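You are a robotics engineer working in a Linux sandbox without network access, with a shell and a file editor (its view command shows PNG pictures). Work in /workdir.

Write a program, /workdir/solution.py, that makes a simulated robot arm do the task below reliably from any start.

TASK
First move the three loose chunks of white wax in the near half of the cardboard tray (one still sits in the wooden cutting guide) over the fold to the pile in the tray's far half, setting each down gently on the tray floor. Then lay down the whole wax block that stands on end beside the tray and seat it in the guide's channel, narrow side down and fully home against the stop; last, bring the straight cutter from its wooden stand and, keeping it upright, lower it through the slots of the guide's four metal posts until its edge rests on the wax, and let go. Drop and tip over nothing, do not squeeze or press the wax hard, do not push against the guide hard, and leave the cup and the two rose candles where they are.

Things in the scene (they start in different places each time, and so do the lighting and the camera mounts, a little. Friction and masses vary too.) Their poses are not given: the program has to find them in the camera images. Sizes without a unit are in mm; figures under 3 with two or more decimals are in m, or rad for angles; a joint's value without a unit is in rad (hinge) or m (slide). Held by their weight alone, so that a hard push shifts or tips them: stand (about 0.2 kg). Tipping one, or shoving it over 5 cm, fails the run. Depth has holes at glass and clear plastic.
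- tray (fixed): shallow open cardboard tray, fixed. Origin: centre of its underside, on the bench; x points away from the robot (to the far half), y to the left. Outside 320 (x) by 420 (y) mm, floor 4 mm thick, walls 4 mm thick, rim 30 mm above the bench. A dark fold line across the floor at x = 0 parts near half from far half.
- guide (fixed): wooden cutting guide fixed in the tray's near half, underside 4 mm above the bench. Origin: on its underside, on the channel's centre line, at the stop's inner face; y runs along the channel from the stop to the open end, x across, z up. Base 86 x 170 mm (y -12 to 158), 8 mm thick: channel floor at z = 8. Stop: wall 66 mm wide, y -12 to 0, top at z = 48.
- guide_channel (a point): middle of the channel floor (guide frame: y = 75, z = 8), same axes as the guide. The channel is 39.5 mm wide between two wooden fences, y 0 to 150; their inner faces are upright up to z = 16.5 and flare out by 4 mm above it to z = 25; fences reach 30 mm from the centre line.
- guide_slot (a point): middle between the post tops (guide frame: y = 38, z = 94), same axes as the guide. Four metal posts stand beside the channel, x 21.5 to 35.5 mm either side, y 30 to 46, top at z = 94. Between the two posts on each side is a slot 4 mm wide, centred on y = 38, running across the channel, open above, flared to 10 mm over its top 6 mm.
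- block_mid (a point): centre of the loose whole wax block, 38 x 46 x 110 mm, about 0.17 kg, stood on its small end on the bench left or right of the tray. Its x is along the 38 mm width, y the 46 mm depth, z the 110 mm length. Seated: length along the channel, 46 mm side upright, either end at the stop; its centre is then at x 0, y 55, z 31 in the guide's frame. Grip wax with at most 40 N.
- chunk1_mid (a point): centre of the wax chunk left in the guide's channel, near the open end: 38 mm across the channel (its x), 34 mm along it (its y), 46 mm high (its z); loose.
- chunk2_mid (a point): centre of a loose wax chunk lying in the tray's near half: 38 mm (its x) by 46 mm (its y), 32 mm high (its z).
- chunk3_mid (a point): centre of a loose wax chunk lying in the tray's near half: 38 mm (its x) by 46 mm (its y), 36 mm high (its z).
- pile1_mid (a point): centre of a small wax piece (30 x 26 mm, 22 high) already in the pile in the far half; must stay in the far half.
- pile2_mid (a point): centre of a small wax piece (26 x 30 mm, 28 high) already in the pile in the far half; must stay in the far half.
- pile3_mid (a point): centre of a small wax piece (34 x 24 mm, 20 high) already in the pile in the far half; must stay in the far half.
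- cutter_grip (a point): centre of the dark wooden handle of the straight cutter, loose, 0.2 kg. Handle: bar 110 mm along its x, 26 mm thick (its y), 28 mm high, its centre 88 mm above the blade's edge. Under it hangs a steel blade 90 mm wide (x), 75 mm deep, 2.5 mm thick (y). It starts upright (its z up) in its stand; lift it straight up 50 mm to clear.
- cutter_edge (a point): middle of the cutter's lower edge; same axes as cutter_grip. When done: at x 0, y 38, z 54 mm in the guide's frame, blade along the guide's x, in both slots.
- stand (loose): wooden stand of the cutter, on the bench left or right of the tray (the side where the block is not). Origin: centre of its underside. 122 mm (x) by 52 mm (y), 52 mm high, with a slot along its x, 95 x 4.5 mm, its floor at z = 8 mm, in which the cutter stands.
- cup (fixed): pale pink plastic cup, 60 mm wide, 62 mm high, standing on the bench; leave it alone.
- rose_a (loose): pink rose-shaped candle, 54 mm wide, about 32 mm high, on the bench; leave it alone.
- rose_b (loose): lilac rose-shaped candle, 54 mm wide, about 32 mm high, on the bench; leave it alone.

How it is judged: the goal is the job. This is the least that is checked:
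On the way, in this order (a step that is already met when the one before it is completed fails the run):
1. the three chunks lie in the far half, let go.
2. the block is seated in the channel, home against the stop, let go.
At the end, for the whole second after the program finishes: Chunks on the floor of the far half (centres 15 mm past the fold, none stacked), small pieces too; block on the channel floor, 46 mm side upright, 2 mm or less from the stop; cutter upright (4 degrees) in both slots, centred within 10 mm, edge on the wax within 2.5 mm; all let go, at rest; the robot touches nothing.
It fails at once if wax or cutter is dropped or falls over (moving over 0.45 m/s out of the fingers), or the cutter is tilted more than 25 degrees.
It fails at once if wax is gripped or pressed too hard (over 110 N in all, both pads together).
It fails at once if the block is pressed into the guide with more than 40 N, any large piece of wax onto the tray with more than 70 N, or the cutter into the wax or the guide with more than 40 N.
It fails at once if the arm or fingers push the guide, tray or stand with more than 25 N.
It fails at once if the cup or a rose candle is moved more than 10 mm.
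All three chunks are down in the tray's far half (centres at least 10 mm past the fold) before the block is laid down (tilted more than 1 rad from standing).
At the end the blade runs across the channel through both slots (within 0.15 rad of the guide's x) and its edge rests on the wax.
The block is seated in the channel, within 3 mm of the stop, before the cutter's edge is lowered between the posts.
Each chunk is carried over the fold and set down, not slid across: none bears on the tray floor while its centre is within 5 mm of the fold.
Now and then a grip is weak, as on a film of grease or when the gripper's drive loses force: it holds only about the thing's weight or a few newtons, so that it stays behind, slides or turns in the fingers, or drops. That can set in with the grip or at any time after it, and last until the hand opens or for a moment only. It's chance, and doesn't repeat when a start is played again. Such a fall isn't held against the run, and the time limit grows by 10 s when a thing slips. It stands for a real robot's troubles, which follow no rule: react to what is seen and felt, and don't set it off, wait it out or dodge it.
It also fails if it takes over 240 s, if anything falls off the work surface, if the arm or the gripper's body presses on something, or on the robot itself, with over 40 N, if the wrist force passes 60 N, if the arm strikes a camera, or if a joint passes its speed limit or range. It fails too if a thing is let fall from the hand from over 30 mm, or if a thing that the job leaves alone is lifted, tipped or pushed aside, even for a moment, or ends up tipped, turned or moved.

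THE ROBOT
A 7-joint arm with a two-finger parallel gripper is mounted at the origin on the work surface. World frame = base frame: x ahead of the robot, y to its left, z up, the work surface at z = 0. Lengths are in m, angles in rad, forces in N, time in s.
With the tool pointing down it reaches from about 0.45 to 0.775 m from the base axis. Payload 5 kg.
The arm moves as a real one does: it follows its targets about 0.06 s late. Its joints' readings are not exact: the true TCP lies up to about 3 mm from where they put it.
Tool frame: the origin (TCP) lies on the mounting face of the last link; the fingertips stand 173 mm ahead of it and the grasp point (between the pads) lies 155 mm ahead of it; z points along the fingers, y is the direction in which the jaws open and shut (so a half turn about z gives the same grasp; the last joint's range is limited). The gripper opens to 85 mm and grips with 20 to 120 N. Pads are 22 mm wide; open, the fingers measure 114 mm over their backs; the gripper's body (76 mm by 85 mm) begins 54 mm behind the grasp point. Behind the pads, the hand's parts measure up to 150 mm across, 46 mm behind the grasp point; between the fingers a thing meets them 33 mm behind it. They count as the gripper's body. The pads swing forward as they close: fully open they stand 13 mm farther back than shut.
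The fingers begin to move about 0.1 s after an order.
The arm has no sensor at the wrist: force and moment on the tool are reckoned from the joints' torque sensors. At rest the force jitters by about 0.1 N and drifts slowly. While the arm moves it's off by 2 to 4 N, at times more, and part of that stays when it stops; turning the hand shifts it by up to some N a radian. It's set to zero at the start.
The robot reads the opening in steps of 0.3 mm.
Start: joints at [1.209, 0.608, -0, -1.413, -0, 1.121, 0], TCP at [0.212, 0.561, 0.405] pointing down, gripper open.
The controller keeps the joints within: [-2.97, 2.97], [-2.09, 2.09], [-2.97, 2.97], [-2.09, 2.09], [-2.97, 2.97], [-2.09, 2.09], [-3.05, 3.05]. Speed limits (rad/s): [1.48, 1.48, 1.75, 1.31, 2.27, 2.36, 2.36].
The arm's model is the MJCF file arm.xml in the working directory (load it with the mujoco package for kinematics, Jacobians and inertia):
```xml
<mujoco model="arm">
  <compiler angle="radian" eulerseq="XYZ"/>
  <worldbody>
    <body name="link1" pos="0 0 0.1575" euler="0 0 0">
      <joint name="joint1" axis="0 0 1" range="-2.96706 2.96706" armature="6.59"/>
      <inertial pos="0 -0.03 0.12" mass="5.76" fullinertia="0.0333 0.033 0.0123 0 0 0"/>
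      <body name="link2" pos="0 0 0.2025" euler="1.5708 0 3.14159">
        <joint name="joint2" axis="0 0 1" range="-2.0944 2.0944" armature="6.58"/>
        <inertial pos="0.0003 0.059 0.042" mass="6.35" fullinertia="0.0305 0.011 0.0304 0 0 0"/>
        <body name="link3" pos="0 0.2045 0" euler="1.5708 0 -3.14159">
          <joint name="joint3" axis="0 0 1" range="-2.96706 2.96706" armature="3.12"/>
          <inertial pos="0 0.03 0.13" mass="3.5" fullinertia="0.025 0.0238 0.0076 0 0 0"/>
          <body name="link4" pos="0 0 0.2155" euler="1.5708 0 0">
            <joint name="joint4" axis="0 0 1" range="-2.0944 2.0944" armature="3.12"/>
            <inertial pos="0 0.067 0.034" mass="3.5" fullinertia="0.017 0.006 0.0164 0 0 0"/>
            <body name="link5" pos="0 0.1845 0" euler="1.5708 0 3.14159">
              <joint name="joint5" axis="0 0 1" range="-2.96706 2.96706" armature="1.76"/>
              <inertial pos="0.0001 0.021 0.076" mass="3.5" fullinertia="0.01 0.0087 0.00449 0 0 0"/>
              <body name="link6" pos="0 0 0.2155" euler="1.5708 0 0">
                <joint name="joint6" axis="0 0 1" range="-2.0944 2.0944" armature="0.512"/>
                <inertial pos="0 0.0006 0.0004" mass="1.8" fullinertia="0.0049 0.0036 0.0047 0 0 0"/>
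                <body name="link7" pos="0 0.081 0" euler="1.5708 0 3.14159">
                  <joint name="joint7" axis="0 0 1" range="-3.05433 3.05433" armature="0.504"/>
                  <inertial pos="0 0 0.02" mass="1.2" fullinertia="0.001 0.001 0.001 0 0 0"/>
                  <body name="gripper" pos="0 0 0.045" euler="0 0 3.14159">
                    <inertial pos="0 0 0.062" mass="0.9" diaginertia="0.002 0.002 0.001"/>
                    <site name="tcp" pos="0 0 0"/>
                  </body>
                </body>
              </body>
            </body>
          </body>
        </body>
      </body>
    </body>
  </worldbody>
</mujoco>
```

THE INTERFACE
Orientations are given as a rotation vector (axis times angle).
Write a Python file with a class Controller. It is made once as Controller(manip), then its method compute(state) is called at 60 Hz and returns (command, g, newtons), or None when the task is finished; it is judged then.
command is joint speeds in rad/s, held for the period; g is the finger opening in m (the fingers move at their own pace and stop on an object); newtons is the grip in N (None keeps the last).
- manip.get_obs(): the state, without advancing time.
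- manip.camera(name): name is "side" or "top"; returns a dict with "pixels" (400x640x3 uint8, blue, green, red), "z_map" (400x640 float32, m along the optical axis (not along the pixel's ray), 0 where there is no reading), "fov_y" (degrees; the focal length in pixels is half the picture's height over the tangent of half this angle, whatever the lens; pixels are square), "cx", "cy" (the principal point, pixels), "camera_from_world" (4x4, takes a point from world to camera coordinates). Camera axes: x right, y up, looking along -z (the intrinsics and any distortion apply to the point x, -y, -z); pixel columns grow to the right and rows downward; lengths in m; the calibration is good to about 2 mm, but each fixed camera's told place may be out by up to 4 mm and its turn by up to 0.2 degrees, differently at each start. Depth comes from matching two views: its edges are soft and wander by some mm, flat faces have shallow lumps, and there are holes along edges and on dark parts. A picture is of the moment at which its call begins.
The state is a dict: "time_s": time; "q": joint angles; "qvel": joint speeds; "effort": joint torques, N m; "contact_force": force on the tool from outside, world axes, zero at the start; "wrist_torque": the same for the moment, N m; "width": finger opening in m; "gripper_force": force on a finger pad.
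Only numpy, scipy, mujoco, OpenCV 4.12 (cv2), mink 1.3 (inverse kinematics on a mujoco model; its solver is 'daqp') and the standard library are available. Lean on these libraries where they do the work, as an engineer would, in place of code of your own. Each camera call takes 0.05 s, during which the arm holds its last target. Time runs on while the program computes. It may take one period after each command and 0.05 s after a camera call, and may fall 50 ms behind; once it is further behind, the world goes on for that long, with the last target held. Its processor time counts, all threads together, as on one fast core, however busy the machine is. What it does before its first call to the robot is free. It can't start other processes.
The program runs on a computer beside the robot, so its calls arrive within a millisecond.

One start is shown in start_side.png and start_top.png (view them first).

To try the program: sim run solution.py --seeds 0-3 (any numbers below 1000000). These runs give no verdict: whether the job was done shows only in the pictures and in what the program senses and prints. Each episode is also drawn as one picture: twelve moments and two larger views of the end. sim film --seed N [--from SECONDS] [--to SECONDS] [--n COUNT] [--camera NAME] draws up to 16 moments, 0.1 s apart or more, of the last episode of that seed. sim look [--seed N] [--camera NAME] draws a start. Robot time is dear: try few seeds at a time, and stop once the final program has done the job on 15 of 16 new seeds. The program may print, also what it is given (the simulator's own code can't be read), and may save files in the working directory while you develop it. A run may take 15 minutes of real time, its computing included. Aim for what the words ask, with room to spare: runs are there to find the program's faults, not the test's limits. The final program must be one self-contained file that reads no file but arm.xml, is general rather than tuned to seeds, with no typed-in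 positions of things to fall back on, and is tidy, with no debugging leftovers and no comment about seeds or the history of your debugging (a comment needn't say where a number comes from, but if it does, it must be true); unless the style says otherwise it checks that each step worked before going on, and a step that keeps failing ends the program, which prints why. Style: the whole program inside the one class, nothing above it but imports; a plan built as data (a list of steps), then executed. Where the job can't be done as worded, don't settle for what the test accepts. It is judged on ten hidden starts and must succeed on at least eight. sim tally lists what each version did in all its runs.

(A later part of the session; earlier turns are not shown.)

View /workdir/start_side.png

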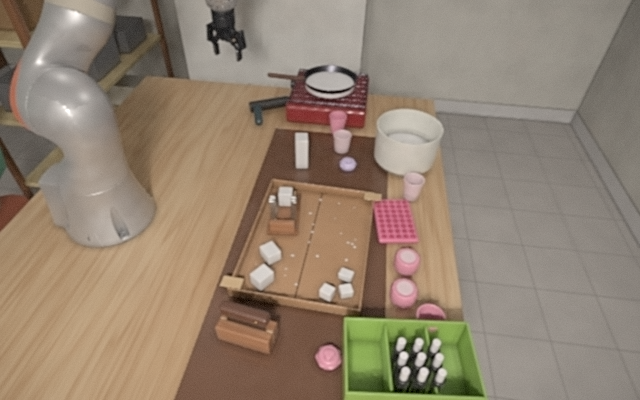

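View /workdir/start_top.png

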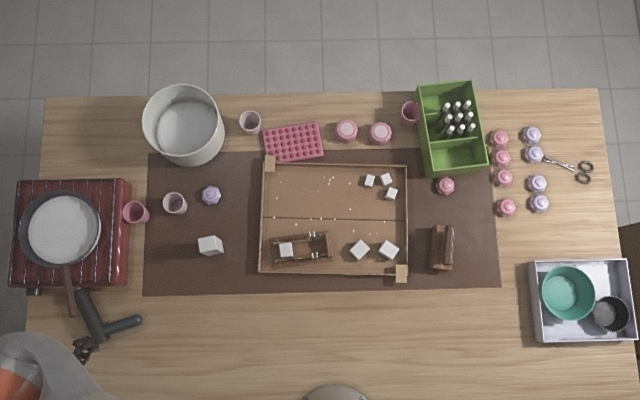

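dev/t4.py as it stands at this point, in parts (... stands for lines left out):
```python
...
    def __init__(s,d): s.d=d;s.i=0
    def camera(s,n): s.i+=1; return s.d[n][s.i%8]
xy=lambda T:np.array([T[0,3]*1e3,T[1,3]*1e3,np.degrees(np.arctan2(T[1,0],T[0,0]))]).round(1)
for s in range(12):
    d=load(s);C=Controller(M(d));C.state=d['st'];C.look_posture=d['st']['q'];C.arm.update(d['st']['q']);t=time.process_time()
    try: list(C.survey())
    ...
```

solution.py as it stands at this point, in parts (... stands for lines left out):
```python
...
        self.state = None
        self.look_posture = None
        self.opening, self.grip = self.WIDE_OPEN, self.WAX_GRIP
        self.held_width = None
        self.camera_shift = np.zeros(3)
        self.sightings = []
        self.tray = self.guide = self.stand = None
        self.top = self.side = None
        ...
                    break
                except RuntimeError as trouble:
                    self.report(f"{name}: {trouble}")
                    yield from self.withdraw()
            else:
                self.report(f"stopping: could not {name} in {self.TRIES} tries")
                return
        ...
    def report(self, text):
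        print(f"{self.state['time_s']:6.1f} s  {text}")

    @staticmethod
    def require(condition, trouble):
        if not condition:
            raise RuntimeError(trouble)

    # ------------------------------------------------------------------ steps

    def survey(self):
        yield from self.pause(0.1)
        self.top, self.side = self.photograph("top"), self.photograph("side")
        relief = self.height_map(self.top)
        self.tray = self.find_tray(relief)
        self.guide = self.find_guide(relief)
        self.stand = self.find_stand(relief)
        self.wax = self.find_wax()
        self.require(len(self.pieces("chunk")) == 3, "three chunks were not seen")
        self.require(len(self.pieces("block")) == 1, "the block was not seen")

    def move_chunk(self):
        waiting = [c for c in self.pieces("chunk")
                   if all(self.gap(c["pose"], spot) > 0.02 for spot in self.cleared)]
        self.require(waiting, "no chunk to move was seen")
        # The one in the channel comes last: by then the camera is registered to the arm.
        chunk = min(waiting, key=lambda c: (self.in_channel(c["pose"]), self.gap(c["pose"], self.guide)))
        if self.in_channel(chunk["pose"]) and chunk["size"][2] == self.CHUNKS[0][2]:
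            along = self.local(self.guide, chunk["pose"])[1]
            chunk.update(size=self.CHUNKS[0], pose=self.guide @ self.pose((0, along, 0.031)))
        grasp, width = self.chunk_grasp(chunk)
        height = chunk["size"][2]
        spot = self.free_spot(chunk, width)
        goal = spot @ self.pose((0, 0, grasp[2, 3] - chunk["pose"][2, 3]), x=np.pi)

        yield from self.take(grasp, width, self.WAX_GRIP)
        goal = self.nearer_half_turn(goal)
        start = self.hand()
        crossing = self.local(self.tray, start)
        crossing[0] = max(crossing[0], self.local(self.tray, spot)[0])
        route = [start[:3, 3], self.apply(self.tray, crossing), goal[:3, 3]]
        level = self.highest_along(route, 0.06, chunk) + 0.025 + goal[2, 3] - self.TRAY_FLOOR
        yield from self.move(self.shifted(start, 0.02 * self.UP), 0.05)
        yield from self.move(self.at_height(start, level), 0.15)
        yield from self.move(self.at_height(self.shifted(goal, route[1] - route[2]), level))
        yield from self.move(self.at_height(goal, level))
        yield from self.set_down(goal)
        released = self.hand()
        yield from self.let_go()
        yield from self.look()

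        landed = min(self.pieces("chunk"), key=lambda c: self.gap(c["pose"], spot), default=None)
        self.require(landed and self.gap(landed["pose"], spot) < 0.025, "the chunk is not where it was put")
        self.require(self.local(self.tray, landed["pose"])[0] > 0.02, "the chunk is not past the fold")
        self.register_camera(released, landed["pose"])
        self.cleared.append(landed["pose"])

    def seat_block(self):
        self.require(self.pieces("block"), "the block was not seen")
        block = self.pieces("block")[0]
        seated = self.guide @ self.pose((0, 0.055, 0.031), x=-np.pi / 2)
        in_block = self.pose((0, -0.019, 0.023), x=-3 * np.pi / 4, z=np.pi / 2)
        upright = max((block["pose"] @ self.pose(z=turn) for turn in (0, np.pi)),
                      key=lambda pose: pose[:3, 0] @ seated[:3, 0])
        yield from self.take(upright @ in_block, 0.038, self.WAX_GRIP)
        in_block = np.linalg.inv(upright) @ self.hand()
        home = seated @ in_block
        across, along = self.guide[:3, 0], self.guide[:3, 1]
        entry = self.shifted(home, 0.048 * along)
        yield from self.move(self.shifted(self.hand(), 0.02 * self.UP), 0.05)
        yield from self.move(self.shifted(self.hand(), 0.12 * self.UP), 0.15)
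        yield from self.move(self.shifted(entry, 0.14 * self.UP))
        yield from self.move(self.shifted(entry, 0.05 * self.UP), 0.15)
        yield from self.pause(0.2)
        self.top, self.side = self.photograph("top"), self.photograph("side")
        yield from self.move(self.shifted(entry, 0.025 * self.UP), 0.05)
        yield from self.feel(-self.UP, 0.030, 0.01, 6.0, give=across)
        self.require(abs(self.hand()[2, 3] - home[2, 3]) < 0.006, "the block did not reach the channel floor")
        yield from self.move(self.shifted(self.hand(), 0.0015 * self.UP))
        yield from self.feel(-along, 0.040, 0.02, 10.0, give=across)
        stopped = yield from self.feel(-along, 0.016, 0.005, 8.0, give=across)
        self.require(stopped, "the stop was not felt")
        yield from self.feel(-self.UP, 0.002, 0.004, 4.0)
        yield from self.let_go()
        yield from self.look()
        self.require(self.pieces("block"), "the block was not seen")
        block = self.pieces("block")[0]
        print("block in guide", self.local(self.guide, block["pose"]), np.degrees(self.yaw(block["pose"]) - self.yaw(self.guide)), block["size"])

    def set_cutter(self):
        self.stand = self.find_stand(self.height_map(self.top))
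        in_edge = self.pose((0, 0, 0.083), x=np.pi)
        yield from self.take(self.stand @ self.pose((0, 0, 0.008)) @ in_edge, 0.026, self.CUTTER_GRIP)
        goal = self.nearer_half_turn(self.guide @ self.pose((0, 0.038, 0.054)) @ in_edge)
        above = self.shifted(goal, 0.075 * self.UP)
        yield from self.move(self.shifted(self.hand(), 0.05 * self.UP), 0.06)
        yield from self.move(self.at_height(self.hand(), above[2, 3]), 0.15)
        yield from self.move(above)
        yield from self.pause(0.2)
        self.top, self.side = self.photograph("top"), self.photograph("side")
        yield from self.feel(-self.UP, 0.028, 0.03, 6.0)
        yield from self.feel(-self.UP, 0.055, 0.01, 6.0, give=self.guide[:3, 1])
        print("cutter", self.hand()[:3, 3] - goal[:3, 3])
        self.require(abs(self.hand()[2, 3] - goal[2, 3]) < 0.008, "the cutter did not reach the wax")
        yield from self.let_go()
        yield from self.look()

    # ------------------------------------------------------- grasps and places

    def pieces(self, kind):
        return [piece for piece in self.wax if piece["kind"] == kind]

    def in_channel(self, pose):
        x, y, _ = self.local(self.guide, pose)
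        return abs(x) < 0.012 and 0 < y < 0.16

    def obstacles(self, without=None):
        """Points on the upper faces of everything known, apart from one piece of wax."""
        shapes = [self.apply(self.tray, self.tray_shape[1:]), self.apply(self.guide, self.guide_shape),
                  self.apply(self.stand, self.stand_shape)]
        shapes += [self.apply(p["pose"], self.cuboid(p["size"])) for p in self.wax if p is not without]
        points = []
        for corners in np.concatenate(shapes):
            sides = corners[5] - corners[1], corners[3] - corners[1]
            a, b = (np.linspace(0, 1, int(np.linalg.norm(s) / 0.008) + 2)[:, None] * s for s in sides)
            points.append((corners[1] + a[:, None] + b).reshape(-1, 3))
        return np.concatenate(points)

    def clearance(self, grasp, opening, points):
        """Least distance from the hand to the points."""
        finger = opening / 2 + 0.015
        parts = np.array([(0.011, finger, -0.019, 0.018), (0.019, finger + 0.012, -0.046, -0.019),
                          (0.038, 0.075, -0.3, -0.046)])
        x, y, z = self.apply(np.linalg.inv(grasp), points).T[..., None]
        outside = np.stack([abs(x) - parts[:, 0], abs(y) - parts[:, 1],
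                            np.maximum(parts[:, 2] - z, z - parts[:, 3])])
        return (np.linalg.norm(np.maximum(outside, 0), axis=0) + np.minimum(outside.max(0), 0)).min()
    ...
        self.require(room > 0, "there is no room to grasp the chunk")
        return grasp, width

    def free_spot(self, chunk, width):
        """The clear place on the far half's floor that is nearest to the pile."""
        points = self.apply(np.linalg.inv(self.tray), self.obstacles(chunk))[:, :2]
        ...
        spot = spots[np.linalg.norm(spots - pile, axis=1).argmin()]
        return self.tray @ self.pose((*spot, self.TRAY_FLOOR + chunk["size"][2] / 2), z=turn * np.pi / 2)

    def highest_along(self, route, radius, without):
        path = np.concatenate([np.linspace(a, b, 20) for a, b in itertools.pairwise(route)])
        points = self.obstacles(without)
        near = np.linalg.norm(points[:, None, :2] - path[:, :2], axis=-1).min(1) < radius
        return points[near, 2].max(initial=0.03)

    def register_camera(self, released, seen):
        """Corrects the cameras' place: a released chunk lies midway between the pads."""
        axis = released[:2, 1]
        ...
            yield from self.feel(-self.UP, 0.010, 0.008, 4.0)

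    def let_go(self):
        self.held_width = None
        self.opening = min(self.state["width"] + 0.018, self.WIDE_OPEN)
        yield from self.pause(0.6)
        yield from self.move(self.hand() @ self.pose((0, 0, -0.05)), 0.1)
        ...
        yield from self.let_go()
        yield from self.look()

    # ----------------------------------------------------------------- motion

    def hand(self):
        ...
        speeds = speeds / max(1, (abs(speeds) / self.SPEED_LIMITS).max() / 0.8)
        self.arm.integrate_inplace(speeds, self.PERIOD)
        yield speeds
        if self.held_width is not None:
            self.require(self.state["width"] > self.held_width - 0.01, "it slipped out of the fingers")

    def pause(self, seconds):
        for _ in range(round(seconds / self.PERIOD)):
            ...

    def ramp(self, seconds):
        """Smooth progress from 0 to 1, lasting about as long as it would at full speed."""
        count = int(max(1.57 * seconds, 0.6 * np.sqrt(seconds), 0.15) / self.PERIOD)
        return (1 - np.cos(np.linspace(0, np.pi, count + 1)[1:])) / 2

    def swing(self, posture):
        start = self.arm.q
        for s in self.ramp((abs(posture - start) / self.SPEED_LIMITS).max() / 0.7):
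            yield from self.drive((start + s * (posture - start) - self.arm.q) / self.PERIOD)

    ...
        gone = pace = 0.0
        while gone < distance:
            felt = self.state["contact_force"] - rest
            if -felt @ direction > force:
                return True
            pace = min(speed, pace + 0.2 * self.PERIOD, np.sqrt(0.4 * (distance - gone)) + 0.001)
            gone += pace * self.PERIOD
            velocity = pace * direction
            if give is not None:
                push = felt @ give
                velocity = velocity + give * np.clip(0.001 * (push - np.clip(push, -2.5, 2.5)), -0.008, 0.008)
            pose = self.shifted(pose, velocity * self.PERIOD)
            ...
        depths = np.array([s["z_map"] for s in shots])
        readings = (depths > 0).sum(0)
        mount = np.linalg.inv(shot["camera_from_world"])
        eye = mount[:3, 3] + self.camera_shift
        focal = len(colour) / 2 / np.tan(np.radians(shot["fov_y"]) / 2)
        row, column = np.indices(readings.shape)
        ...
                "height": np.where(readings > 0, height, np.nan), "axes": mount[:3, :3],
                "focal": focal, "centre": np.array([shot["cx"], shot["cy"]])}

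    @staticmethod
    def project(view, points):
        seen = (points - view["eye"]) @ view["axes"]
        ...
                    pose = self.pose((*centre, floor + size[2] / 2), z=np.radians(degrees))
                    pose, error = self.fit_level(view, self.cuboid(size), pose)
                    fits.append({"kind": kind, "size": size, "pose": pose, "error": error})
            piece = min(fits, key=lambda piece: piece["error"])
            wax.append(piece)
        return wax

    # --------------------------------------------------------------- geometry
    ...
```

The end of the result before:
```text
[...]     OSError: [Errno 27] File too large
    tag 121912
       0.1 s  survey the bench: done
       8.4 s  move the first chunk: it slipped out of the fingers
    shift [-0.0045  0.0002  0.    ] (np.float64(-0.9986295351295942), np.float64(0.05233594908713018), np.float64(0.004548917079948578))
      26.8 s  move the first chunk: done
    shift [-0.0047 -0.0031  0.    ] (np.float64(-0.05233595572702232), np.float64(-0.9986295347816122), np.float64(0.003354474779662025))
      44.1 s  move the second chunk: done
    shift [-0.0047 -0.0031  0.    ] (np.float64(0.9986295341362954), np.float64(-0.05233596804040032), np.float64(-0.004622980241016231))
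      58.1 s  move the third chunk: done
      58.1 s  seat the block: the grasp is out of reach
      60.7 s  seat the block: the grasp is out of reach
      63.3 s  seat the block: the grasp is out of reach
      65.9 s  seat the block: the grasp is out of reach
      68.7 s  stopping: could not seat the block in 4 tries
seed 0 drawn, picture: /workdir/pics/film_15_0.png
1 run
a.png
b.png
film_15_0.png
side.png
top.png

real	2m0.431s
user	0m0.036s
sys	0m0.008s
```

View /workdir/pics/film_15_0.png

```bash
cd /workdir; ls -la data | tail -20; cat > dev/plot.py <<'E'
import sys,numpy as np,cv2
L=np.load(f'/workdir/data/L{sys.argv[1]}.npy');a,b=map(float,sys.argv[2:4]);L=L[(L[:,0]>=a)&(L[:,0]<=b)]
rows=[('F',L[:,15:18]),('Tq',L[:,18:21]),('width,cmd mm',L[:,[21,26]]*1e3),('gf',L[:,22:23]),('hand mm (rel last)',(L[:,23:26]-L[-1,23:26]*(1,1,0))*1e3),('q err mrad',(L[:,1:8]-L[:,8:15])*1e3)]
W,H=1500,190;im=np.full((H*len(rows),W,3),255,np.uint8);cols=[(0,0,220),(0,160,0),(220,0,0),(0,0,0),(200,0,200),(0,160,200),(200,160,0)]
for i,(n,Y) in enumerate(rows):
    lo,hi=Y.min(),Y.max()+1e-6;X=60+(L[:,0]-a)/(b-a)*(W-70)
    f=lambda y:i*H+H-15-(y-lo)/(hi-lo)*(H-30)
    for y in np.linspace(lo,hi,5): cv2.line(im,(60,int(f(y))),(W,int(f(y))),(225,)*3);cv2.putText(im,'%.2f'%y,(0,int(f(y))),0,.4,(0,0,0))
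    for t in np.arange(np.ceil(a),b,max(1,int((b-a)/25))): x=int(60+(t-a)/(b-a)*(W-70));cv2.line(im,(x,i*H),(x,i*H+H),(225,)*3);cv2.putText(im,'%d'%t,(x,i*H+H-2),0,.4,(0,0,0))
    for k in range(Y.shape[1]): cv2.polylines(im,[np.c_[X,f(Y[:,k])].astype(np.int32)],False,cols[k],1,cv2.LINE_AA)
    cv2.putText(im,n,(70,i*H+12),0,.5,(0,0,0))
cv2.imwrite('/workdir/pics/p.png',im)
E
python dev/plot.py 121912 3 27
```

View /workdir/pics/p.png

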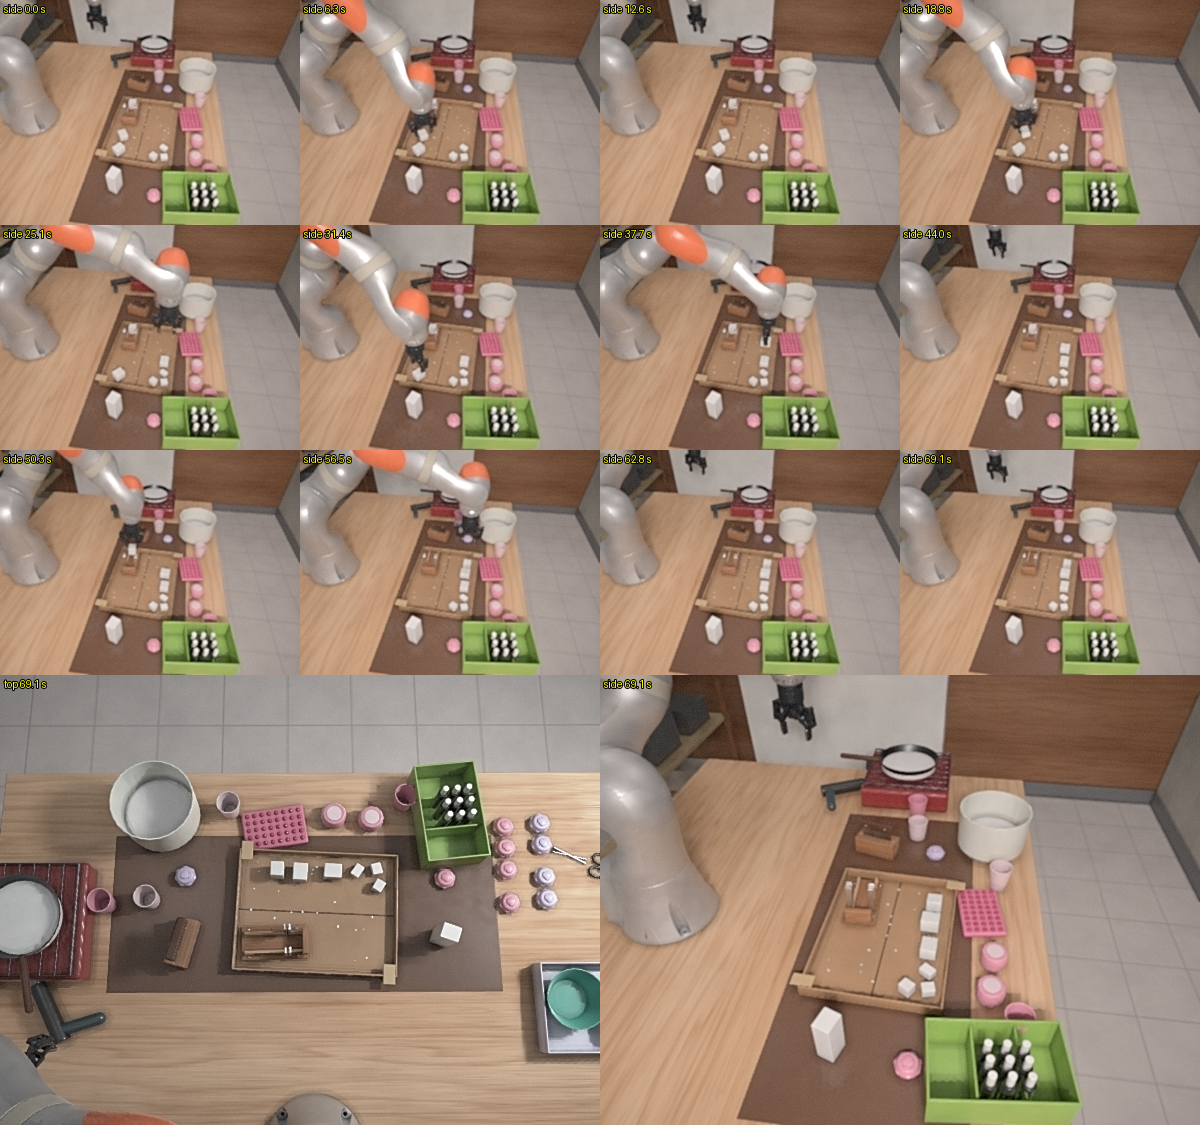

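```text
total 402436
drwxr-xr-x 2 agent agent     4096 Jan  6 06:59 .
drwxr-xr-x 5 agent agent     4096 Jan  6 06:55 ..
-rw-r--r-- 1 agent agent   812576 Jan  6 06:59 L121912.npy
-rw-r--r-- 1 agent agent 67108864 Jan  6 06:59 V121912.pkl
-rw-r--r-- 1 agent agent 28677494 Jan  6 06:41 s0.pkl
-rw-r--r-- 1 agent agent 28677494 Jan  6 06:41 s1.pkl
-rw-r--r-- 1 agent agent 28677494 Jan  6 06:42 s10.pkl
-rw-r--r-- 1 agent agent 28677494 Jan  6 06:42 s11.pkl
-rw-r--r-- 1 agent agent 28677494 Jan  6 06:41 s2.pkl
-rw-r--r-- 1 agent agent 28677494 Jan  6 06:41 s3.pkl
-rw-r--r-- 1 agent agent 28677494 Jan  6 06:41 s4.pkl
-rw-r--r-- 1 agent agent 28677494 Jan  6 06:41 s5.pkl
-rw-r--r-- 1 agent agent 28677494 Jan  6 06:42 s6.pkl
-rw-r--r-- 1 agent agent 28677494 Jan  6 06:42 s7.pkl
-rw-r--r-- 1 agent agent 28677494 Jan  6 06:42 s8.pkl
-rw-r--r-- 1 agent agent 28677494 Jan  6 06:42 s9.pkl
```

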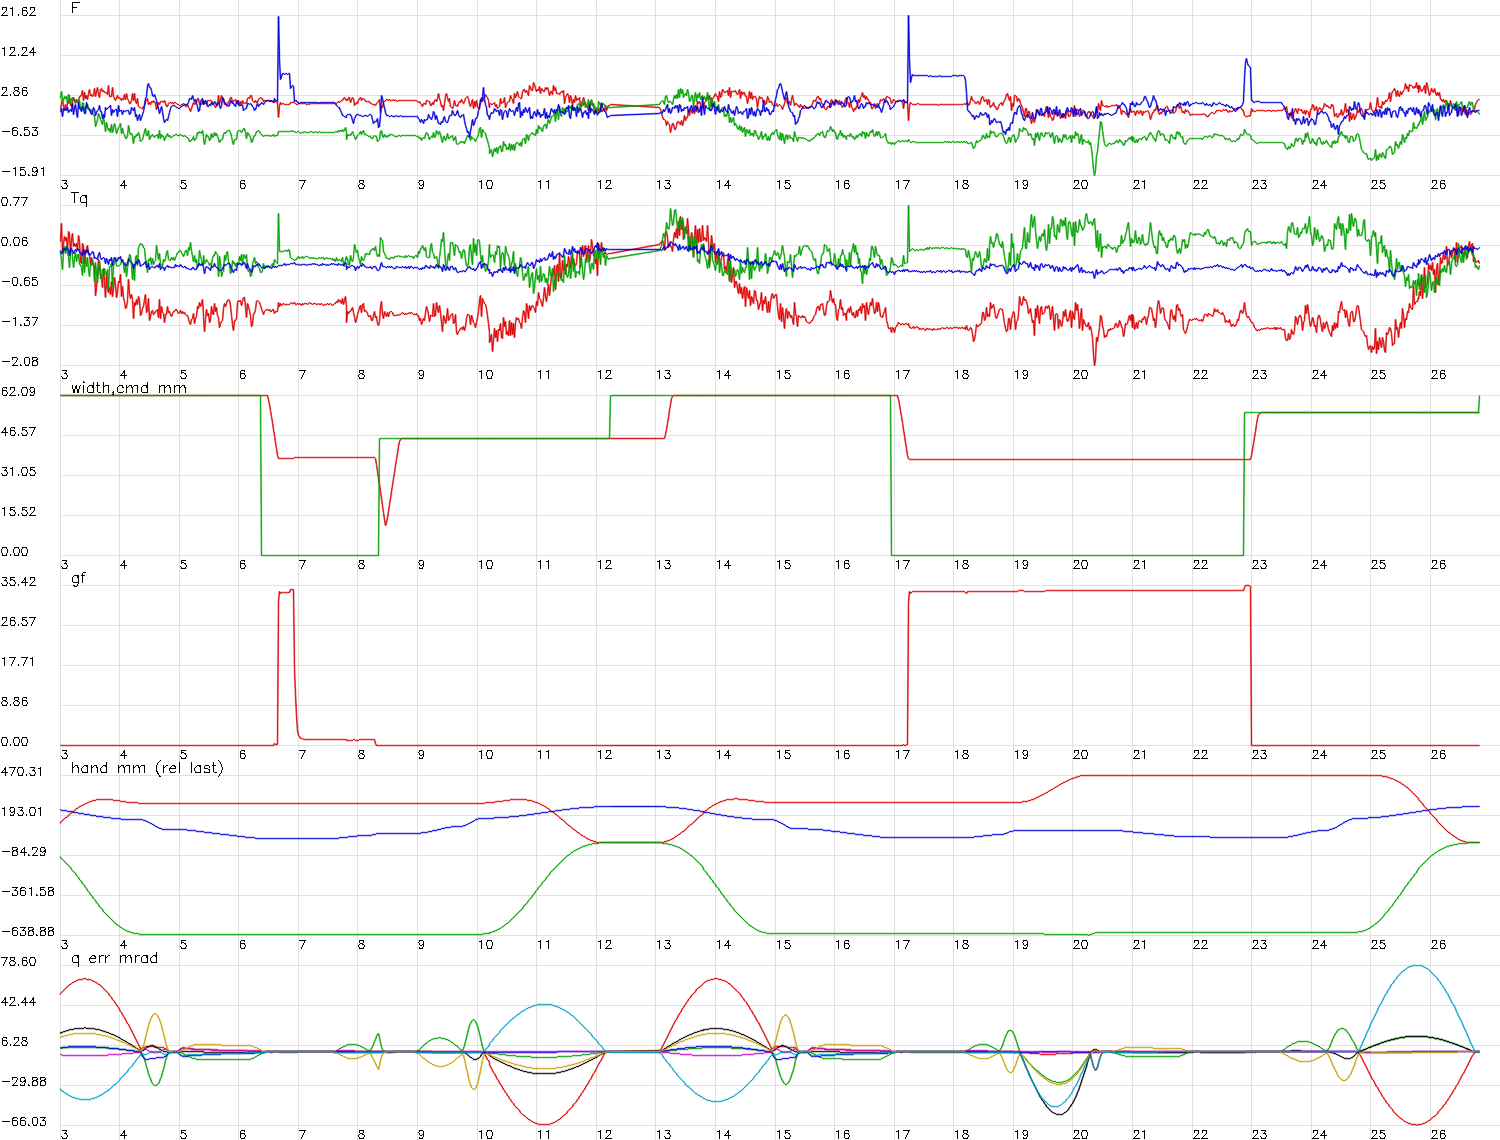

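```bash
cd /workdir; rm data/V*; python - <<'E'
s=open('solution.py').read()
def rep(a,b):
    global s
    assert s.count(a)==1,(a,s.count(a)); s=s.replace(a,b)
def sec(a,b,t):
    global s
    i=s.index(a);j=s.index(b,i); s=s[:i]+t+s[j:]
rep('''        self.held_width = None
        self.camera_shift = np.zeros(3)
''','''        self.release_opening = self.WIDE_OPEN
        self.held_width = None
        self.put_back = None
        self.camera_shift = {"top": np.zeros(3), "side": np.zeros(3)}
''')
rep('''                    yield from self.withdraw()
''','''                    try:
                        yield from self.recover()
                    except RuntimeError as trouble:
                        self.report(f"stopping: could not recover, {trouble}")
                        return
''')
sec("    def survey(self):","    # ------------------------------------------------------- grasps",'''    def survey(self):
        yield from self.pause(0.1)
        self.top, self.side = self.photograph("top"), self.photograph("side")
        relief = self.height_map(self.top)
        self.tray = self.find_tray(relief)
        self.guide = self.find_guide(relief)
        self.stand = self.find_stand(relief)
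        self.wax = self.find_wax()
        self.require(len(self.pieces("chunk")) == 3, "three chunks were not seen")
        self.require(len(self.pieces("block")) == 1, "the block was not seen")
        self.require(self.pieces("pile"), "the pile was not seen")
        self.align_side_camera()

    def move_chunk(self):
        waiting = [c for c in self.pieces("chunk")
                   if all(self.gap(c["pose"], spot) > 0.02 for spot in self.cleared)]
        self.require(waiting, "no chunk to move was seen")
        # The one in the channel comes last: by then the cameras are registered to the arm.
        chunk = min(waiting, key=lambda c: (self.in_channel(c["pose"]), self.gap(c["pose"], self.guide)))
        if self.in_channel(chunk["pose"]) and chunk["size"][2] == self.CHUNKS[0][2]:
            along = self.local(self.guide, chunk["pose"])[1]
            chunk.update(size=self.CHUNKS[0], pose=self.guide @ self.pose((0, along, 0.031)))
        grasp, width = self.chunk_grasp(chunk)
        spot = self.place_by_pile(chunk, width)
        goal = spot @ self.pose((0, 0, grasp[2, 3] - chunk["pose"][2, 3]), x=np.pi)
        crossing = self.local(self.tray, grasp)
        crossing[0] = max(crossing[0], self.local(self.tray, spot)[0])
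        route = [grasp[:3, 3], self.apply(self.tray, crossing), goal[:3, 3]]
        level = self.highest_along(route, 0.055, chunk) + 0.025 + goal[2, 3] - self.TRAY_FLOOR
        level = max(level, grasp[2, 3] + 0.025)

        yield from self.take(self.handiest(grasp), width, self.WAX_GRIP)
        yield from self.lift(0.02)
        goal = self.handiest(goal, near=self.arm.q[6])
        yield from self.move(self.at_height(self.hand(), level), 0.15)
        yield from self.move(self.at_height(self.shifted(self.hand(), route[1] - route[0]), level))
        yield from self.move(self.at_height(goal, level))
        if not (yield from self.feel(-self.UP, level - goal[2, 3] - 0.006, 0.035, 7.0)):
            yield from self.feel(-self.UP, 0.010, 0.008, 4.0)
        released, firm = self.hand(), self.grip_is_firm()
        yield from self.let_go()
        yield from self.look()

        landed = min(self.pieces("chunk"), key=lambda c: self.gap(c["pose"], spot), default=None)
        self.require(landed and self.gap(landed["pose"], spot) < 0.025, "the chunk is not where it was put")
        self.require(self.local(self.tray, landed["pose"])[0] > 0.02, "the chunk is not past the fold")
        self.require(landed["flat"], "the chunk is not on the tray floor")
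        if firm:
            self.register_cameras(released, landed["pose"])
        self.cleared.append(landed["pose"])

    def seat_block(self):
        block = self.block()
        if block["size"][2] == self.BLOCK[0]:
            yield from self.stand_block_up(block)
            block = self.block()
        across, along = self.guide[:3, 0], self.guide[:3, 1]
        seated = self.guide @ self.pose((0, 0.055, 0.031), x=-np.pi / 2)
        grasp, in_block = self.block_grasp(block, seated, self.BLOCK[0])
        home = seated @ in_block
        yield from self.take(grasp, self.BLOCK[0], self.WAX_GRIP)
        if self.block_in_channel(block):
            yield from self.move(self.shifted(self.hand(), 0.001 * self.UP))
        else:
            # It goes in behind the posts, where the fences' flare guides it, and is then slid home.
            entry = self.shifted(home, 0.048 * along)
            yield from self.carry_block(entry, in_block)
            yield from self.move(self.shifted(entry, 0.035 * self.UP), 0.12)
            yield from self.feel(-self.UP, 0.040, 0.012, 7.0, give=across)
            self.require(self.hand()[2, 3] - home[2, 3] < 0.007, "the block did not reach the channel floor")
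            yield from self.move(self.shifted(self.hand(), 0.0012 * self.UP))
        self.put_back = None
        yield from self.feel(-along, self.local(self.guide, self.hand())[1] - self.local(self.guide, home)[1] - 0.006,
                             0.018, 12.0, give=across)
        stopped = yield from self.feel(-along, 0.014, 0.005, 9.0, give=across)
        print("stop at", self.local(self.guide, self.hand()) - self.local(self.guide, home))
        yield from self.feel(-self.UP, 0.002, 0.004, 4.0)
        yield from self.let_go()
        yield from self.look()

        block = self.block()
        offset = self.local(self.guide, block["pose"]) - self.local(self.guide, seated)
        print("block in guide", offset, np.degrees(self.yaw(block["pose"]) - self.yaw(self.guide)), block["size"])
        self.require(self.block_in_channel(block), "the block is not in the channel")
        self.require(stopped and offset[1] < 0.0035, "the block is not home against the stop")
        # The white block shows where the stop is more sharply than the wood does.
        self.guide = self.shifted(self.guide, offset[1] * along)

    def set_cutter(self):
        in_edge = self.pose((0, 0, 0.083), x=np.pi)
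        resting = self.guide @ self.pose((0, 0.038, 0.054))
        edge = self.find_cutter_in_guide(resting)
        if edge is None:
            self.stand = self.find_stand(self.height_map(self.top))
            edge = self.stand @ self.pose((0, 0, 0.008))
        yield from self.take(self.handiest(edge @ in_edge), 0.026, self.CUTTER_GRIP)
        source = self.hand()
        goal = self.nearer_half_turn(resting @ in_edge)
        above = self.shifted(goal, 0.065 * self.UP)
        yield from self.lift(0.03)
        self.put_back = lambda: self.return_to(source, above[2, 3])
        yield from self.move(self.at_height(source, above[2, 3]), 0.2)
        yield from self.move(above, 0.35)
        along = self.guide[:3, 1]
        for miss in (0, 0.004, -0.004):
            yield from self.move(self.shifted(above, miss * along), 0.1)
            yield from self.feel(-self.UP, 0.058, 0.02, 7.0, give=along)
            if self.hand()[2, 3] - goal[2, 3] < 0.025:
                break
            yield from self.move(self.at_height(self.hand(), above[2, 3]), 0.1)
        else:
            raise RuntimeError("the blade did not enter the slots")
        yield from self.feel(-self.UP, self.hand()[2, 3] - goal[2, 3] + 0.005, 0.006, 6.0, give=along)
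        print("cutter", self.local(self.guide, self.hand()) - self.local(self.guide, goal))
        yield from self.let_go()
        yield from self.look()

        edge = self.find_cutter_in_guide(resting)
        self.require(edge is not None, "the cutter is not standing in the guide")
        offset = self.local(resting, edge)
        print("cutter seen", offset, np.degrees(self.yaw(edge) - self.yaw(resting)))
        self.require(abs(offset[0]) < 0.007 and abs(offset[1]) < 0.008, "the cutter is off centre")
        self.require(offset[2] < 0.008, "the cutter's edge is not down on the wax")

''')
sec("    def free_spot(","    def highest_along",'''    def place_by_pile(self, chunk, width):
        """The clear place on the far half's floor that is nearest to the pile."""
        points = self.apply(np.linalg.inv(self.tray), self.obstacles(chunk))[:, :2]
        points = points[points[:, 0] > -0.02]
        pile = np.mean([self.local(self.tray, p["pose"])[:2] for p in self.pieces("pile")], axis=0)
        spots = np.mgrid[0.04:0.13:0.005, -0.17:0.17:0.005].reshape(2, -1).T
        options = []
        # The first two are turned differently, so that register_cameras measures both directions.
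        for turn in ((1,), (0,), (0, 1))[min(len(self.sightings), 2)]:
            half = np.roll([0.023 + 0.013, width / 2 + 0.033], turn)
            clear = (abs(spots[:, None] - points) > half).any(-1).all(-1)
            options += [(np.linalg.norm(spot - pile), *spot, turn) for spot in spots[clear]]
        self.require(options, "there is no free place in the far half")
        _, x, y, turn = min(options)
        return self.tray @ self.pose((x, y, self.TRAY_FLOOR + chunk["size"][2] / 2), z=turn * np.pi / 2)

    def roomiest_place(self):
        """The point on the near half's floor that is farthest from everything else."""
        spots = np.mgrid[-0.15:-0.05:0.01, -0.2:0.2:0.01, 0:1].reshape(3, -1).T + self.TRAY_FLOOR * self.UP
        spots = self.apply(self.tray, spots)
        points = self.obstacles(next(iter(self.pieces("block")), None))
        return spots[np.linalg.norm(spots[:, None, :2] - points[:, :2], axis=-1).min(1).argmax()]

    def block(self):
        self.require(self.pieces("block"), "the block was not seen")
        return self.pieces("block")[0]

    def block_in_channel(self, block):
        length = block["pose"][:3, np.argmax(block["size"])]
        return (self.in_channel(block["pose"]) and block["flat"] and block["size"][2] == self.BLOCK[1]
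                and abs(length @ self.guide[:3, 0]) < 0.06)

    def block_grasp(self, block, goal, width):
        """The best grasp across the given width that serves both where the block is and at the goal.

        Block frames have x across the grasped width and z along the length. The fingers come
        from the +y side and hold the upper part of that side, so that they stay above the
        fences. If the block has to be turned, they lean halfway. Returns the grasp and the
        same in the block's frame.
        """
        axes = block["pose"][:3, :3].T
        across, length = axes[list(block["size"]).index(width)], axes[np.argmax(block["size"])]
        depth = sum(self.BLOCK[:2]) - width
        if abs(length @ goal[:3, 2]) > 0.7 or max(abs(length[2]), abs(goal[2, 2])) < 0.7:
            hold = self.pose((0, 0.007 - depth / 2, 0.021), x=-np.pi / 2, z=np.pi / 2)
        else:
            hold = self.pose((0, 0.004 - depth / 2, 0.023), x=-3 * np.pi / 4, z=np.pi / 2)
        points = self.obstacles(block)
        options = []
        for flip_x, flip_z, turn in itertools.product((1, -1), (1, -1), (0, np.pi)):
            frame = block["pose"].copy()
            frame[:3, :3] = np.c_[flip_x * across, flip_x * flip_z * np.cross(length, across), flip_z * length]
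            in_block = hold @ self.pose(z=turn)
            grasp, release = frame @ in_block, goal @ in_block
            if grasp[2, 2] > -0.4 or (self.block_in_channel(block) and frame[:3, 2] @ goal[:3, 2] < 0):
                continue
            postures = [self.posture_for(p) for p in (self.before(grasp), grasp, self.over(release), release)]
            room = self.clearance(grasp, width + 0.024, points)
            if room > 0 and all(q is not None for q in postures):
                margin = (self.arm.model.jnt_range[:, 1] - np.abs(postures)).min()
                travel = abs(postures[2] - postures[1]).max()
                options.append((min(margin, 0.3) + 20 * min(room, 0.01) - 0.03 * travel, grasp, in_block))
        self.require(options, "the block cannot be grasped where it is")
        return max(options, key=lambda option: option[0])[1:]

    def handiest(self, grasp, near=0.0):
        """Of a grasp and its half turn, the one that keeps the last joint nearer to an angle."""
        options = [(self.posture_for(self.before(g)), g) for g in (grasp, grasp @ self.pose(z=np.pi))]
        options = [(abs(q[6] - near), g) for q, g in options if q is not None and abs(q[6]) < 2.8]
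        self.require(options, "the grasp is out of reach")
        return min(options, key=lambda option: option[0])[1]

    def before(self, grasp):
        """Where the approach to a grasp begins."""
        back = grasp @ self.pose((0, 0, -0.06))
        return self.at_height(back, max(back[2, 3] + 0.02, 0.16))

    def over(self, pose):
        """High enough for the block to clear the posts even if it hangs from the fingers."""
        return self.at_height(pose, 0.20)

''')
sec("    def register_camera(","    # ----------------------------------------------------------------- motion",'''    def align_side_camera(self):
        """Shifts the side camera so that it sees the loose chunks where the top camera does."""
        shifts = []
        for chunk in self.pieces("chunk"):
            if not self.in_channel(chunk["pose"]):
                seen = chunk["pose"]
                for _ in range(2):
                    seen, _ = self.fit_level(self.side, self.cuboid(chunk["size"]), seen)
                shifts.append(chunk["pose"][:3, 3] - seen[:3, 3])
        print("side", shifts)
        self.camera_shift["side"] += np.mean(shifts, axis=0)

    def register_cameras(self, released, seen):
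        """Corrects the cameras' place: a released chunk lies midway between the pads."""
        axis, shift = released[:2, 1], self.camera_shift["top"]
        self.sightings.append((*axis, axis @ (released[:2, 3] - seen[:2, 3] + shift[:2])))
        rows = np.vstack([self.sightings, 0.1 * np.eye(2, 3)])
        change = np.append(np.linalg.lstsq(rows[:, :2], rows[:, 2])[0], 0) - shift
        for name in self.camera_shift:
            self.camera_shift[name] += change
        print("shift", self.camera_shift["top"], np.array(self.sightings[-1]))
        for pose in [self.tray, self.guide, self.stand, *self.cleared, *(p["pose"] for p in self.wax)]:
            pose[:3, 3] += change

    # ----------------------------------------------------------------- skills

    def look(self):
        yield from self.swing(self.look_posture)
        yield from self.pause(0.1)
        self.top = self.photograph("top")
        self.wax = self.find_wax()

    def take(self, grasp, width, grip):
        """Approaches along the fingers and closes them on a thing of the given width."""
        self.opening = width + 0.024
        self.release_opening = width + 0.018
        yield from self.swing(self.posture_for(self.before(grasp)))
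        yield from self.move(grasp @ self.pose((0, 0, -0.06)), 0.15)
        blocked = yield from self.feel(grasp[:3, 2], 0.06, 0.04, 9.0)
        self.require(not blocked, "the fingers met something on the way in")
        self.grip = 20.0
        for self.opening in np.linspace(self.opening, width - 0.006, 36):
            yield from self.pause(self.PERIOD)
        self.opening, self.grip = 0.0, grip
        yield from self.pause(0.4)
        self.require(abs(self.state["width"] - width) < 0.009, "the fingers did not close on it")
        self.require(self.grip_is_firm(), "the grip is weak")
        self.held_width = self.state["width"]

    def grip_is_firm(self):
        return self.state["gripper_force"] > self.grip / 2

    def lift(self, height):
        """The first part of a lift, undone if the grip has gone weak meanwhile."""
        start = self.hand()
        yield from self.move(self.shifted(start, height * self.UP), 0.06)
        if not self.grip_is_firm():
            yield from self.feel(-self.UP, height, 0.02, 6.0)
            raise RuntimeError("the grip went weak")

    def let_go(self):
        self.held_width = self.put_back = None
        self.opening = self.release_opening
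        yield from self.pause(0.5)
        yield from self.move(self.hand() @ self.pose((0, 0, -0.05)), 0.1)
        yield from self.move(self.at_height(self.hand(), max(self.hand()[2, 3] + 0.02, 0.18)), 0.2)

    def recover(self):
        """Puts down whatever is still held, lets go and has a fresh look."""
        if self.held_width is not None and self.put_back is not None:
            try:
                yield from self.put_back()
            except RuntimeError:
                if self.held_width is not None:
                    raise
        if np.abs(self.arm.q - self.look_posture).max() > 0.01:
            yield from self.let_go()
        yield from self.look()

    def return_to(self, source, level):
        yield from self.move(self.at_height(self.hand(), level), 0.1)
        yield from self.move(self.at_height(source, level))
        yield from self.feel(-self.UP, level - source[2, 3], 0.02, 7.0, give=source[:3, 1])
        self.require(self.hand()[2, 3] - source[2, 3] < 0.025, "the cutter did not go back")

    def carry_block(self, goal, in_block):
        """Lifts the block, turns it, brings it over the goal and checks that it has not slipped."""
        yield from self.lift(0.015)
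        self.put_back = lambda: self.put_block_aside(in_block)
        yield from self.move(self.over(self.hand()), 0.2)
        yield from self.swing(self.posture_for(self.over(goal)))
        expected = self.hand() @ np.linalg.inv(in_block)
        seen = yield from self.inspect_block(in_block)
        slip = np.linalg.norm(seen[:3, 3] - expected[:3, 3])
        turn = np.arccos(min(abs(seen[:3, 2] @ expected[:3, 2]), 1))
        print("in hand", self.local(expected, seen), np.degrees(turn))
        self.require(slip < 0.010 and turn < 0.15, "the block has slipped in the fingers")

    def stand_block_up(self, block):
        """A block on its wide side cannot be gripped across its narrow one: stands it on end."""
        goal = self.pose(self.roomiest_place() + self.BLOCK[2] / 2 * self.UP, z=self.yaw(self.tray) + np.pi)
        grasp, in_block = self.block_grasp(block, goal, self.BLOCK[1])
        yield from self.take(grasp, self.BLOCK[1], self.WAX_GRIP)
        yield from self.carry_block(goal @ in_block, in_block)
        yield from self.move(self.shifted(goal @ in_block, 0.025 * self.UP), 0.12)
        yield from self.feel(-self.UP, 0.032, 0.015, 6.0)
        yield from self.let_go()
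        yield from self.look()

    def put_block_aside(self, in_block):
        """Lands a block that may hang loosely on its lowest edge, and rolls it flat about that edge."""
        yield from self.move(self.over(self.hand()), 0.1)
        yield from self.move(self.over(self.shifted(self.hand(), self.roomiest_place() - self.hand()[:3, 3])), 0.15)
        seen = yield from self.inspect_block(in_block)
        hand = self.hand()
        corners = self.apply(seen, self.cuboid(self.held_block_size())[0] * (0, 1, 1))
        edge = corners[corners[:, 2].argmin()]
        downward = [-axis * np.sign(axis[2]) for axis in seen[:3, 1:3].T]
        rolls = [Rotation.align_vectors(-self.UP, normal)[0] for normal in downward]
        roll = min(rolls, key=lambda r: r.apply(hand[:3, 2])[2] + r.magnitude() / 2)
        drop = edge[2] - self.TRAY_FLOOR
        yield from self.move(self.shifted(hand, -(drop - 0.02) * self.UP), 0.1)
        yield from self.feel(-self.UP, 0.026, 0.012, 5.0)
        start, lever = self.hand(), hand[:3, 3] - edge
        yield from self.pause(0.2)
        rest, rise = self.state["contact_force"][2], 0.0
        for s in self.ramp(roll.magnitude() / 0.3 + 0.1):
            rise += 0.002 * max(self.state["contact_force"][2] - rest - 3, 0) * self.PERIOD
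            pose = self.shifted(start, (roll ** s).apply(lever) - lever + rise * self.UP)
            pose[:3, :3] = (roll ** s).as_matrix() @ start[:3, :3]
            yield from self.drive(self.ik_speeds(self.arm, pose))
        yield from self.feel(-self.UP, 0.008, 0.008, 5.0)

    def held_block_size(self):
        narrow, wide, length = self.BLOCK
        return (narrow, wide, length) if self.held_width < (narrow + wide) / 2 else (wide, narrow, length)

    def inspect_block(self, in_block):
        """The pose of the held block, from the white points that both cameras see around the fingers."""
        yield from self.pause(0.2)
        expected = self.hand() @ np.linalg.inv(in_block)
        points = []
        for view in (self.photograph("top", 3), self.photograph("side", 3)):
            white = cv2.erode(np.uint8(self.whiteness(view)), np.ones((5, 5))) > 0
            white &= view["height"] > 0.06
            points.append(self.unproject(view, white, view["height"][white]))
        points = np.concatenate(points)
        points = points[np.linalg.norm(points - self.hand()[:3, 3], axis=1) < 0.12]
        points = self.apply(np.linalg.inv(expected), points)
        points = points[abs(points[:, 0]) < 0.035]
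        self.require(len(points) > 40, "the block was not seen in the fingers")
        half, pivot = np.array(self.held_block_size()) / 2, in_block[:3, 3]

        def slipped(p):
            return self.pose(pivot + (0, p[0], p[1]), x=p[2]) @ self.pose(-pivot)

        def errors(p):
            beyond = abs(self.apply(np.linalg.inv(slipped(p)), points)) - half
            surface = np.linalg.norm(np.maximum(beyond, 0), axis=1) + np.minimum(beyond.max(1), 0)
            return np.r_[surface, p[:2]]

        fits = [least_squares(errors, (0, 0, turn), loss="soft_l1", f_scale=0.003, x_scale=(0.01, 0.01, 0.2))
                for turn in np.linspace(-1.2, 1.2, 7)]
        return expected @ slipped(min(fits, key=lambda fit: fit.cost).x)

''')
rep('''        if self.held_width is not None:
            self.require(self.state["width"] > self.held_width - 0.01, "it slipped out of the fingers")
''','''        if self.held_width is not None and self.state["width"] < self.held_width - 0.012:
            self.held_width = None
            raise RuntimeError("it slipped out of the fingers")
''')
rep('''    def swing(self, posture):
''','''    def swing(self, posture):
        self.require(posture is not None, "a pose is out of reach")
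''')
rep('''            if -felt @ direction > force:
                return True
''','''            if -felt @ direction > force:
                # The target runs ahead of the arm; taking that lead back keeps the force from building up.
                for _ in range(3):
                    pose = self.shifted(pose, -pace * self.PERIOD * direction)
                    yield from self.drive(self.ik_speeds(self.arm, pose))
                return True
''')
rep("0.6 * np.sqrt(seconds), 0.15)","0.9 * np.sqrt(seconds), 0.15)")
rep("eye = mount[:3, 3] + self.camera_shift","eye = mount[:3, 3] + self.camera_shift[name]")
rep('''    @staticmethod
    def without_shadows''','''    def find_cutter_in_guide(self, resting):
        """The pose of the cutter's edge if its handle is seen over the posts, or else None."""
        handle = self.boxes((-55, 55, -13, 13, 74, 102))
        view = self.top
        high = view["height"] > resting[2, 3] + 0.075
        points = self.apply(np.linalg.inv(resting), self.unproject(view, high, view["height"][high]))
        points = points[np.linalg.norm(points[:, :2], axis=1) < 0.09]
        if len(points) < 150:
            return None
        centre = np.median(points, axis=0)
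        edge, _ = self.fit_level(view, handle, resting @ self.pose((*centre[:2], 0)))
        return self.shifted(edge, (np.percentile(points[:, 2], 65) - 0.102) * self.UP)

    @staticmethod
    def without_shadows''')
rep('''            piece = min(fits, key=lambda piece: piece["error"])
''','''            piece = min(fits, key=lambda piece: piece["error"])
            piece["flat"] = abs(top - floor - piece["size"][2]) < 0.009
''')
open('solution.py','w').write(s)
E
cat > dev/t6.py <<'E'
exec(open('dev/t4.py').read().split('for s in range')[0])
np.set_printoptions(precision=2)
import pickle,os
for s in range(12):
    d=load(s);C=Controller(M(d));C.state=d['st'];C.look_posture=d['st']['q'];C.arm.update(d['st']['q'])
    np.set_printoptions(precision=4);list(C.survey());np.set_printoptions(precision=2)
    seated=C.guide@C.pose((0,.055,.031),x=-np.pi/2)
    t=time.process_time()
    g,ib=C.block_grasp(C.block(),seated,.038);t=time.process_time()-t
    q0=C.posture_for(C.over(g));q1=C.posture_for(C.over(C.shifted(seated@ib,.048*C.guide[:3,1])))
    zs=[]
    for u in np.linspace(0,1,11):
        C.arm.update(q0+u*(q1-q0));zs.append(C.apply(C.hand()@np.linalg.inv(ib),C.cuboid(C.BLOCK))[...,2].min())
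    print(s,'%.2f'%t,g[:3,3],g[:3,2],C.posture_for(g),q1,np.array(zs))
E
OMP_NUM_THREADS=1 python dev/t6.py
```

```text
side [array([0.005 , 0.0006, 0.    ]), array([ 0.0055, -0.0025,  0.    ])]
0 0.04 [ 0.51 -0.35  0.08] [ 0.24  0.66 -0.71] [-1.15  1.22  0.52 -1.1   0.19  1.3  -2.16] [ 0.59  0.79  0.04 -1.47 -0.66  1.43 -0.68] [0.12 0.09 0.07 0.06 0.06 0.06 0.07 0.08 0.1  0.13 0.16]
side [array([-0.0055,  0.0135,  0.    ]), array([-0.0043,  0.0123,  0.    ])]
1 0.03 [0.49 0.3  0.08] [-0.02  0.71 -0.71] [-0.17  0.95  0.5  -1.78  0.81  0.54 -2.2 ] [ 0.63  0.8   0.04 -1.46 -0.62  1.46 -0.65] [0.12 0.1  0.08 0.06 0.05 0.05 0.05 0.06 0.08 0.12 0.16]
side [array([0.    , 0.0004, 0.    ]), array([ 0.0014, -0.0023,  0.    ])]
2 0.02 [ 0.49 -0.34  0.08] [ 0.17  0.69 -0.71] [-1.13  1.22  0.51 -1.09  0.16  1.35 -2.22] [ 0.53  0.88  0.03 -1.31 -0.57  1.56 -0.64] [0.12 0.1  0.08 0.07 0.06 0.06 0.07 0.09 0.11 0.13 0.16]
side [array([-0.0022,  0.0004,  0.    ]), array([-0.0013, -0.0025,  0.    ])]
3 0.04 [ 0.49 -0.35  0.08] [-0.01  0.71 -0.71] [-1.04  1.31  0.52 -0.88  0.04  1.58 -2.34] [ 0.54  0.8   0.04 -1.47 -0.61  1.47 -0.64] [0.12 0.1  0.08 0.07 0.07 0.08 0.08 0.1  0.11 0.14 0.16]
side [array([-0.0016,  0.0004,  0.    ]), array([-0.0004, -0.0023,  0.    ])]
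4 0.03 [0.51 0.31 0.08] [ 0.02  0.71 -0.71] [-0.16  0.95  0.49 -1.77  0.86  0.52 -2.19] [ 0.54  0.86  0.03 -1.34 -0.59  1.53 -0.65] [0.12 0.1  0.08 0.07 0.05 0.05 0.05 0.06 0.08 0.11 0.16]
side [array([-0.0025,  0.0024,  0.    ]), array([-0.0018,  0.0014,  0.    ])]
5 0.02 [ 0.49 -0.33  0.08] [ 0.13  0.69 -0.71] [-1.12  1.22  0.52 -1.1   0.14  1.37 -2.24] [ 0.56  0.87  0.03 -1.31 -0.57  1.56 -0.64] [0.12 0.1  0.08 0.07 0.06 0.07 0.08 0.09 0.11 0.13 0.16]
side [array([-0.0033, -0.0012,  0.    ]), array([-0.0019, -0.0043,  0.    ])]
6 0.05 [ 0.48 -0.34  0.08] [-0.18  0.68 -0.71] [-0.99  1.35  0.57 -0.81 -0.11  1.72 -2.46] [ 0.56  0.82  0.03 -1.43 -0.62  1.47 -0.67] [0.12 0.1  0.09 0.08 0.08 0.08 0.09 0.1  0.12 0.14 0.16]
side [array([ 0.0021, -0.0029,  0.    ]), array([ 0.0015, -0.003 ,  0.    ])]
7 0.04 [0.5  0.3  0.08] [ 0.11  0.7  -0.71] [-0.27  0.98  0.64 -1.86  0.88  0.32 -2.17] [ 0.65  0.78  0.04 -1.51 -0.65  1.42 -0.67] [0.12 0.1  0.09 0.07 0.05 0.04 0.04 0.05 0.08 0.11 0.16]
side [array([0.0011, 0.0024, 0.    ]), array([-0.0004,  0.0065,  0.    ])]
8 0.03 [ 0.48 -0.35  0.08] [ 0.12  0.7  -0.71] [-1.13  1.24  0.52 -1.05  0.12  1.42 -2.26] [ 0.61  0.81  0.03 -1.44 -0.62  1.47 -0.66] [0.12 0.1  0.08 0.07 0.06 0.07 0.08 0.09 0.11 0.13 0.16]
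side [array([0.0046, 0.004 , 0.    ]), array([ 0.0071, -0.0009,  0.    ])]
9 0.03 [ 0.47 -0.34  0.08] [ 0.22  0.67 -0.71] [-1.19  1.17  0.52 -1.22  0.19  1.26 -2.21] [ 0.62  0.72  0.05 -1.62 -0.73  1.33 -0.7 ] [0.12 0.09 0.07 0.06 0.06 0.06 0.07 0.08 0.1  0.13 0.16]
side [array([ 0.001 , -0.0051,  0.    ]), array([ 0.002 , -0.0073,  0.    ])]
10 0.03 [0.49 0.31 0.08] [ 0.09  0.7  -0.71] [-0.25  0.97  0.64 -1.87  0.88  0.32 -2.18] [ 0.57  0.74  0.04 -1.58 -0.7   1.36 -0.69] [0.12 0.1  0.08 0.06 0.05 0.04 0.04 0.05 0.08 0.11 0.16]
side [array([-0.0043, -0.0027,  0.    ]), array([-0.0045, -0.0026,  0.    ])]
11 0.04 [0.51 0.31 0.08] [ 0.    0.71 -0.71] [ 0.2   0.88  0.02 -1.75  1.27  0.8   0.72] [ 0.88  0.92 -0.5  -1.34 -0.22  1.45  2.29] [0.12 0.1  0.08 0.06 0.05 0.04 0.05 0.06 0.08 0.11 0.16]
```

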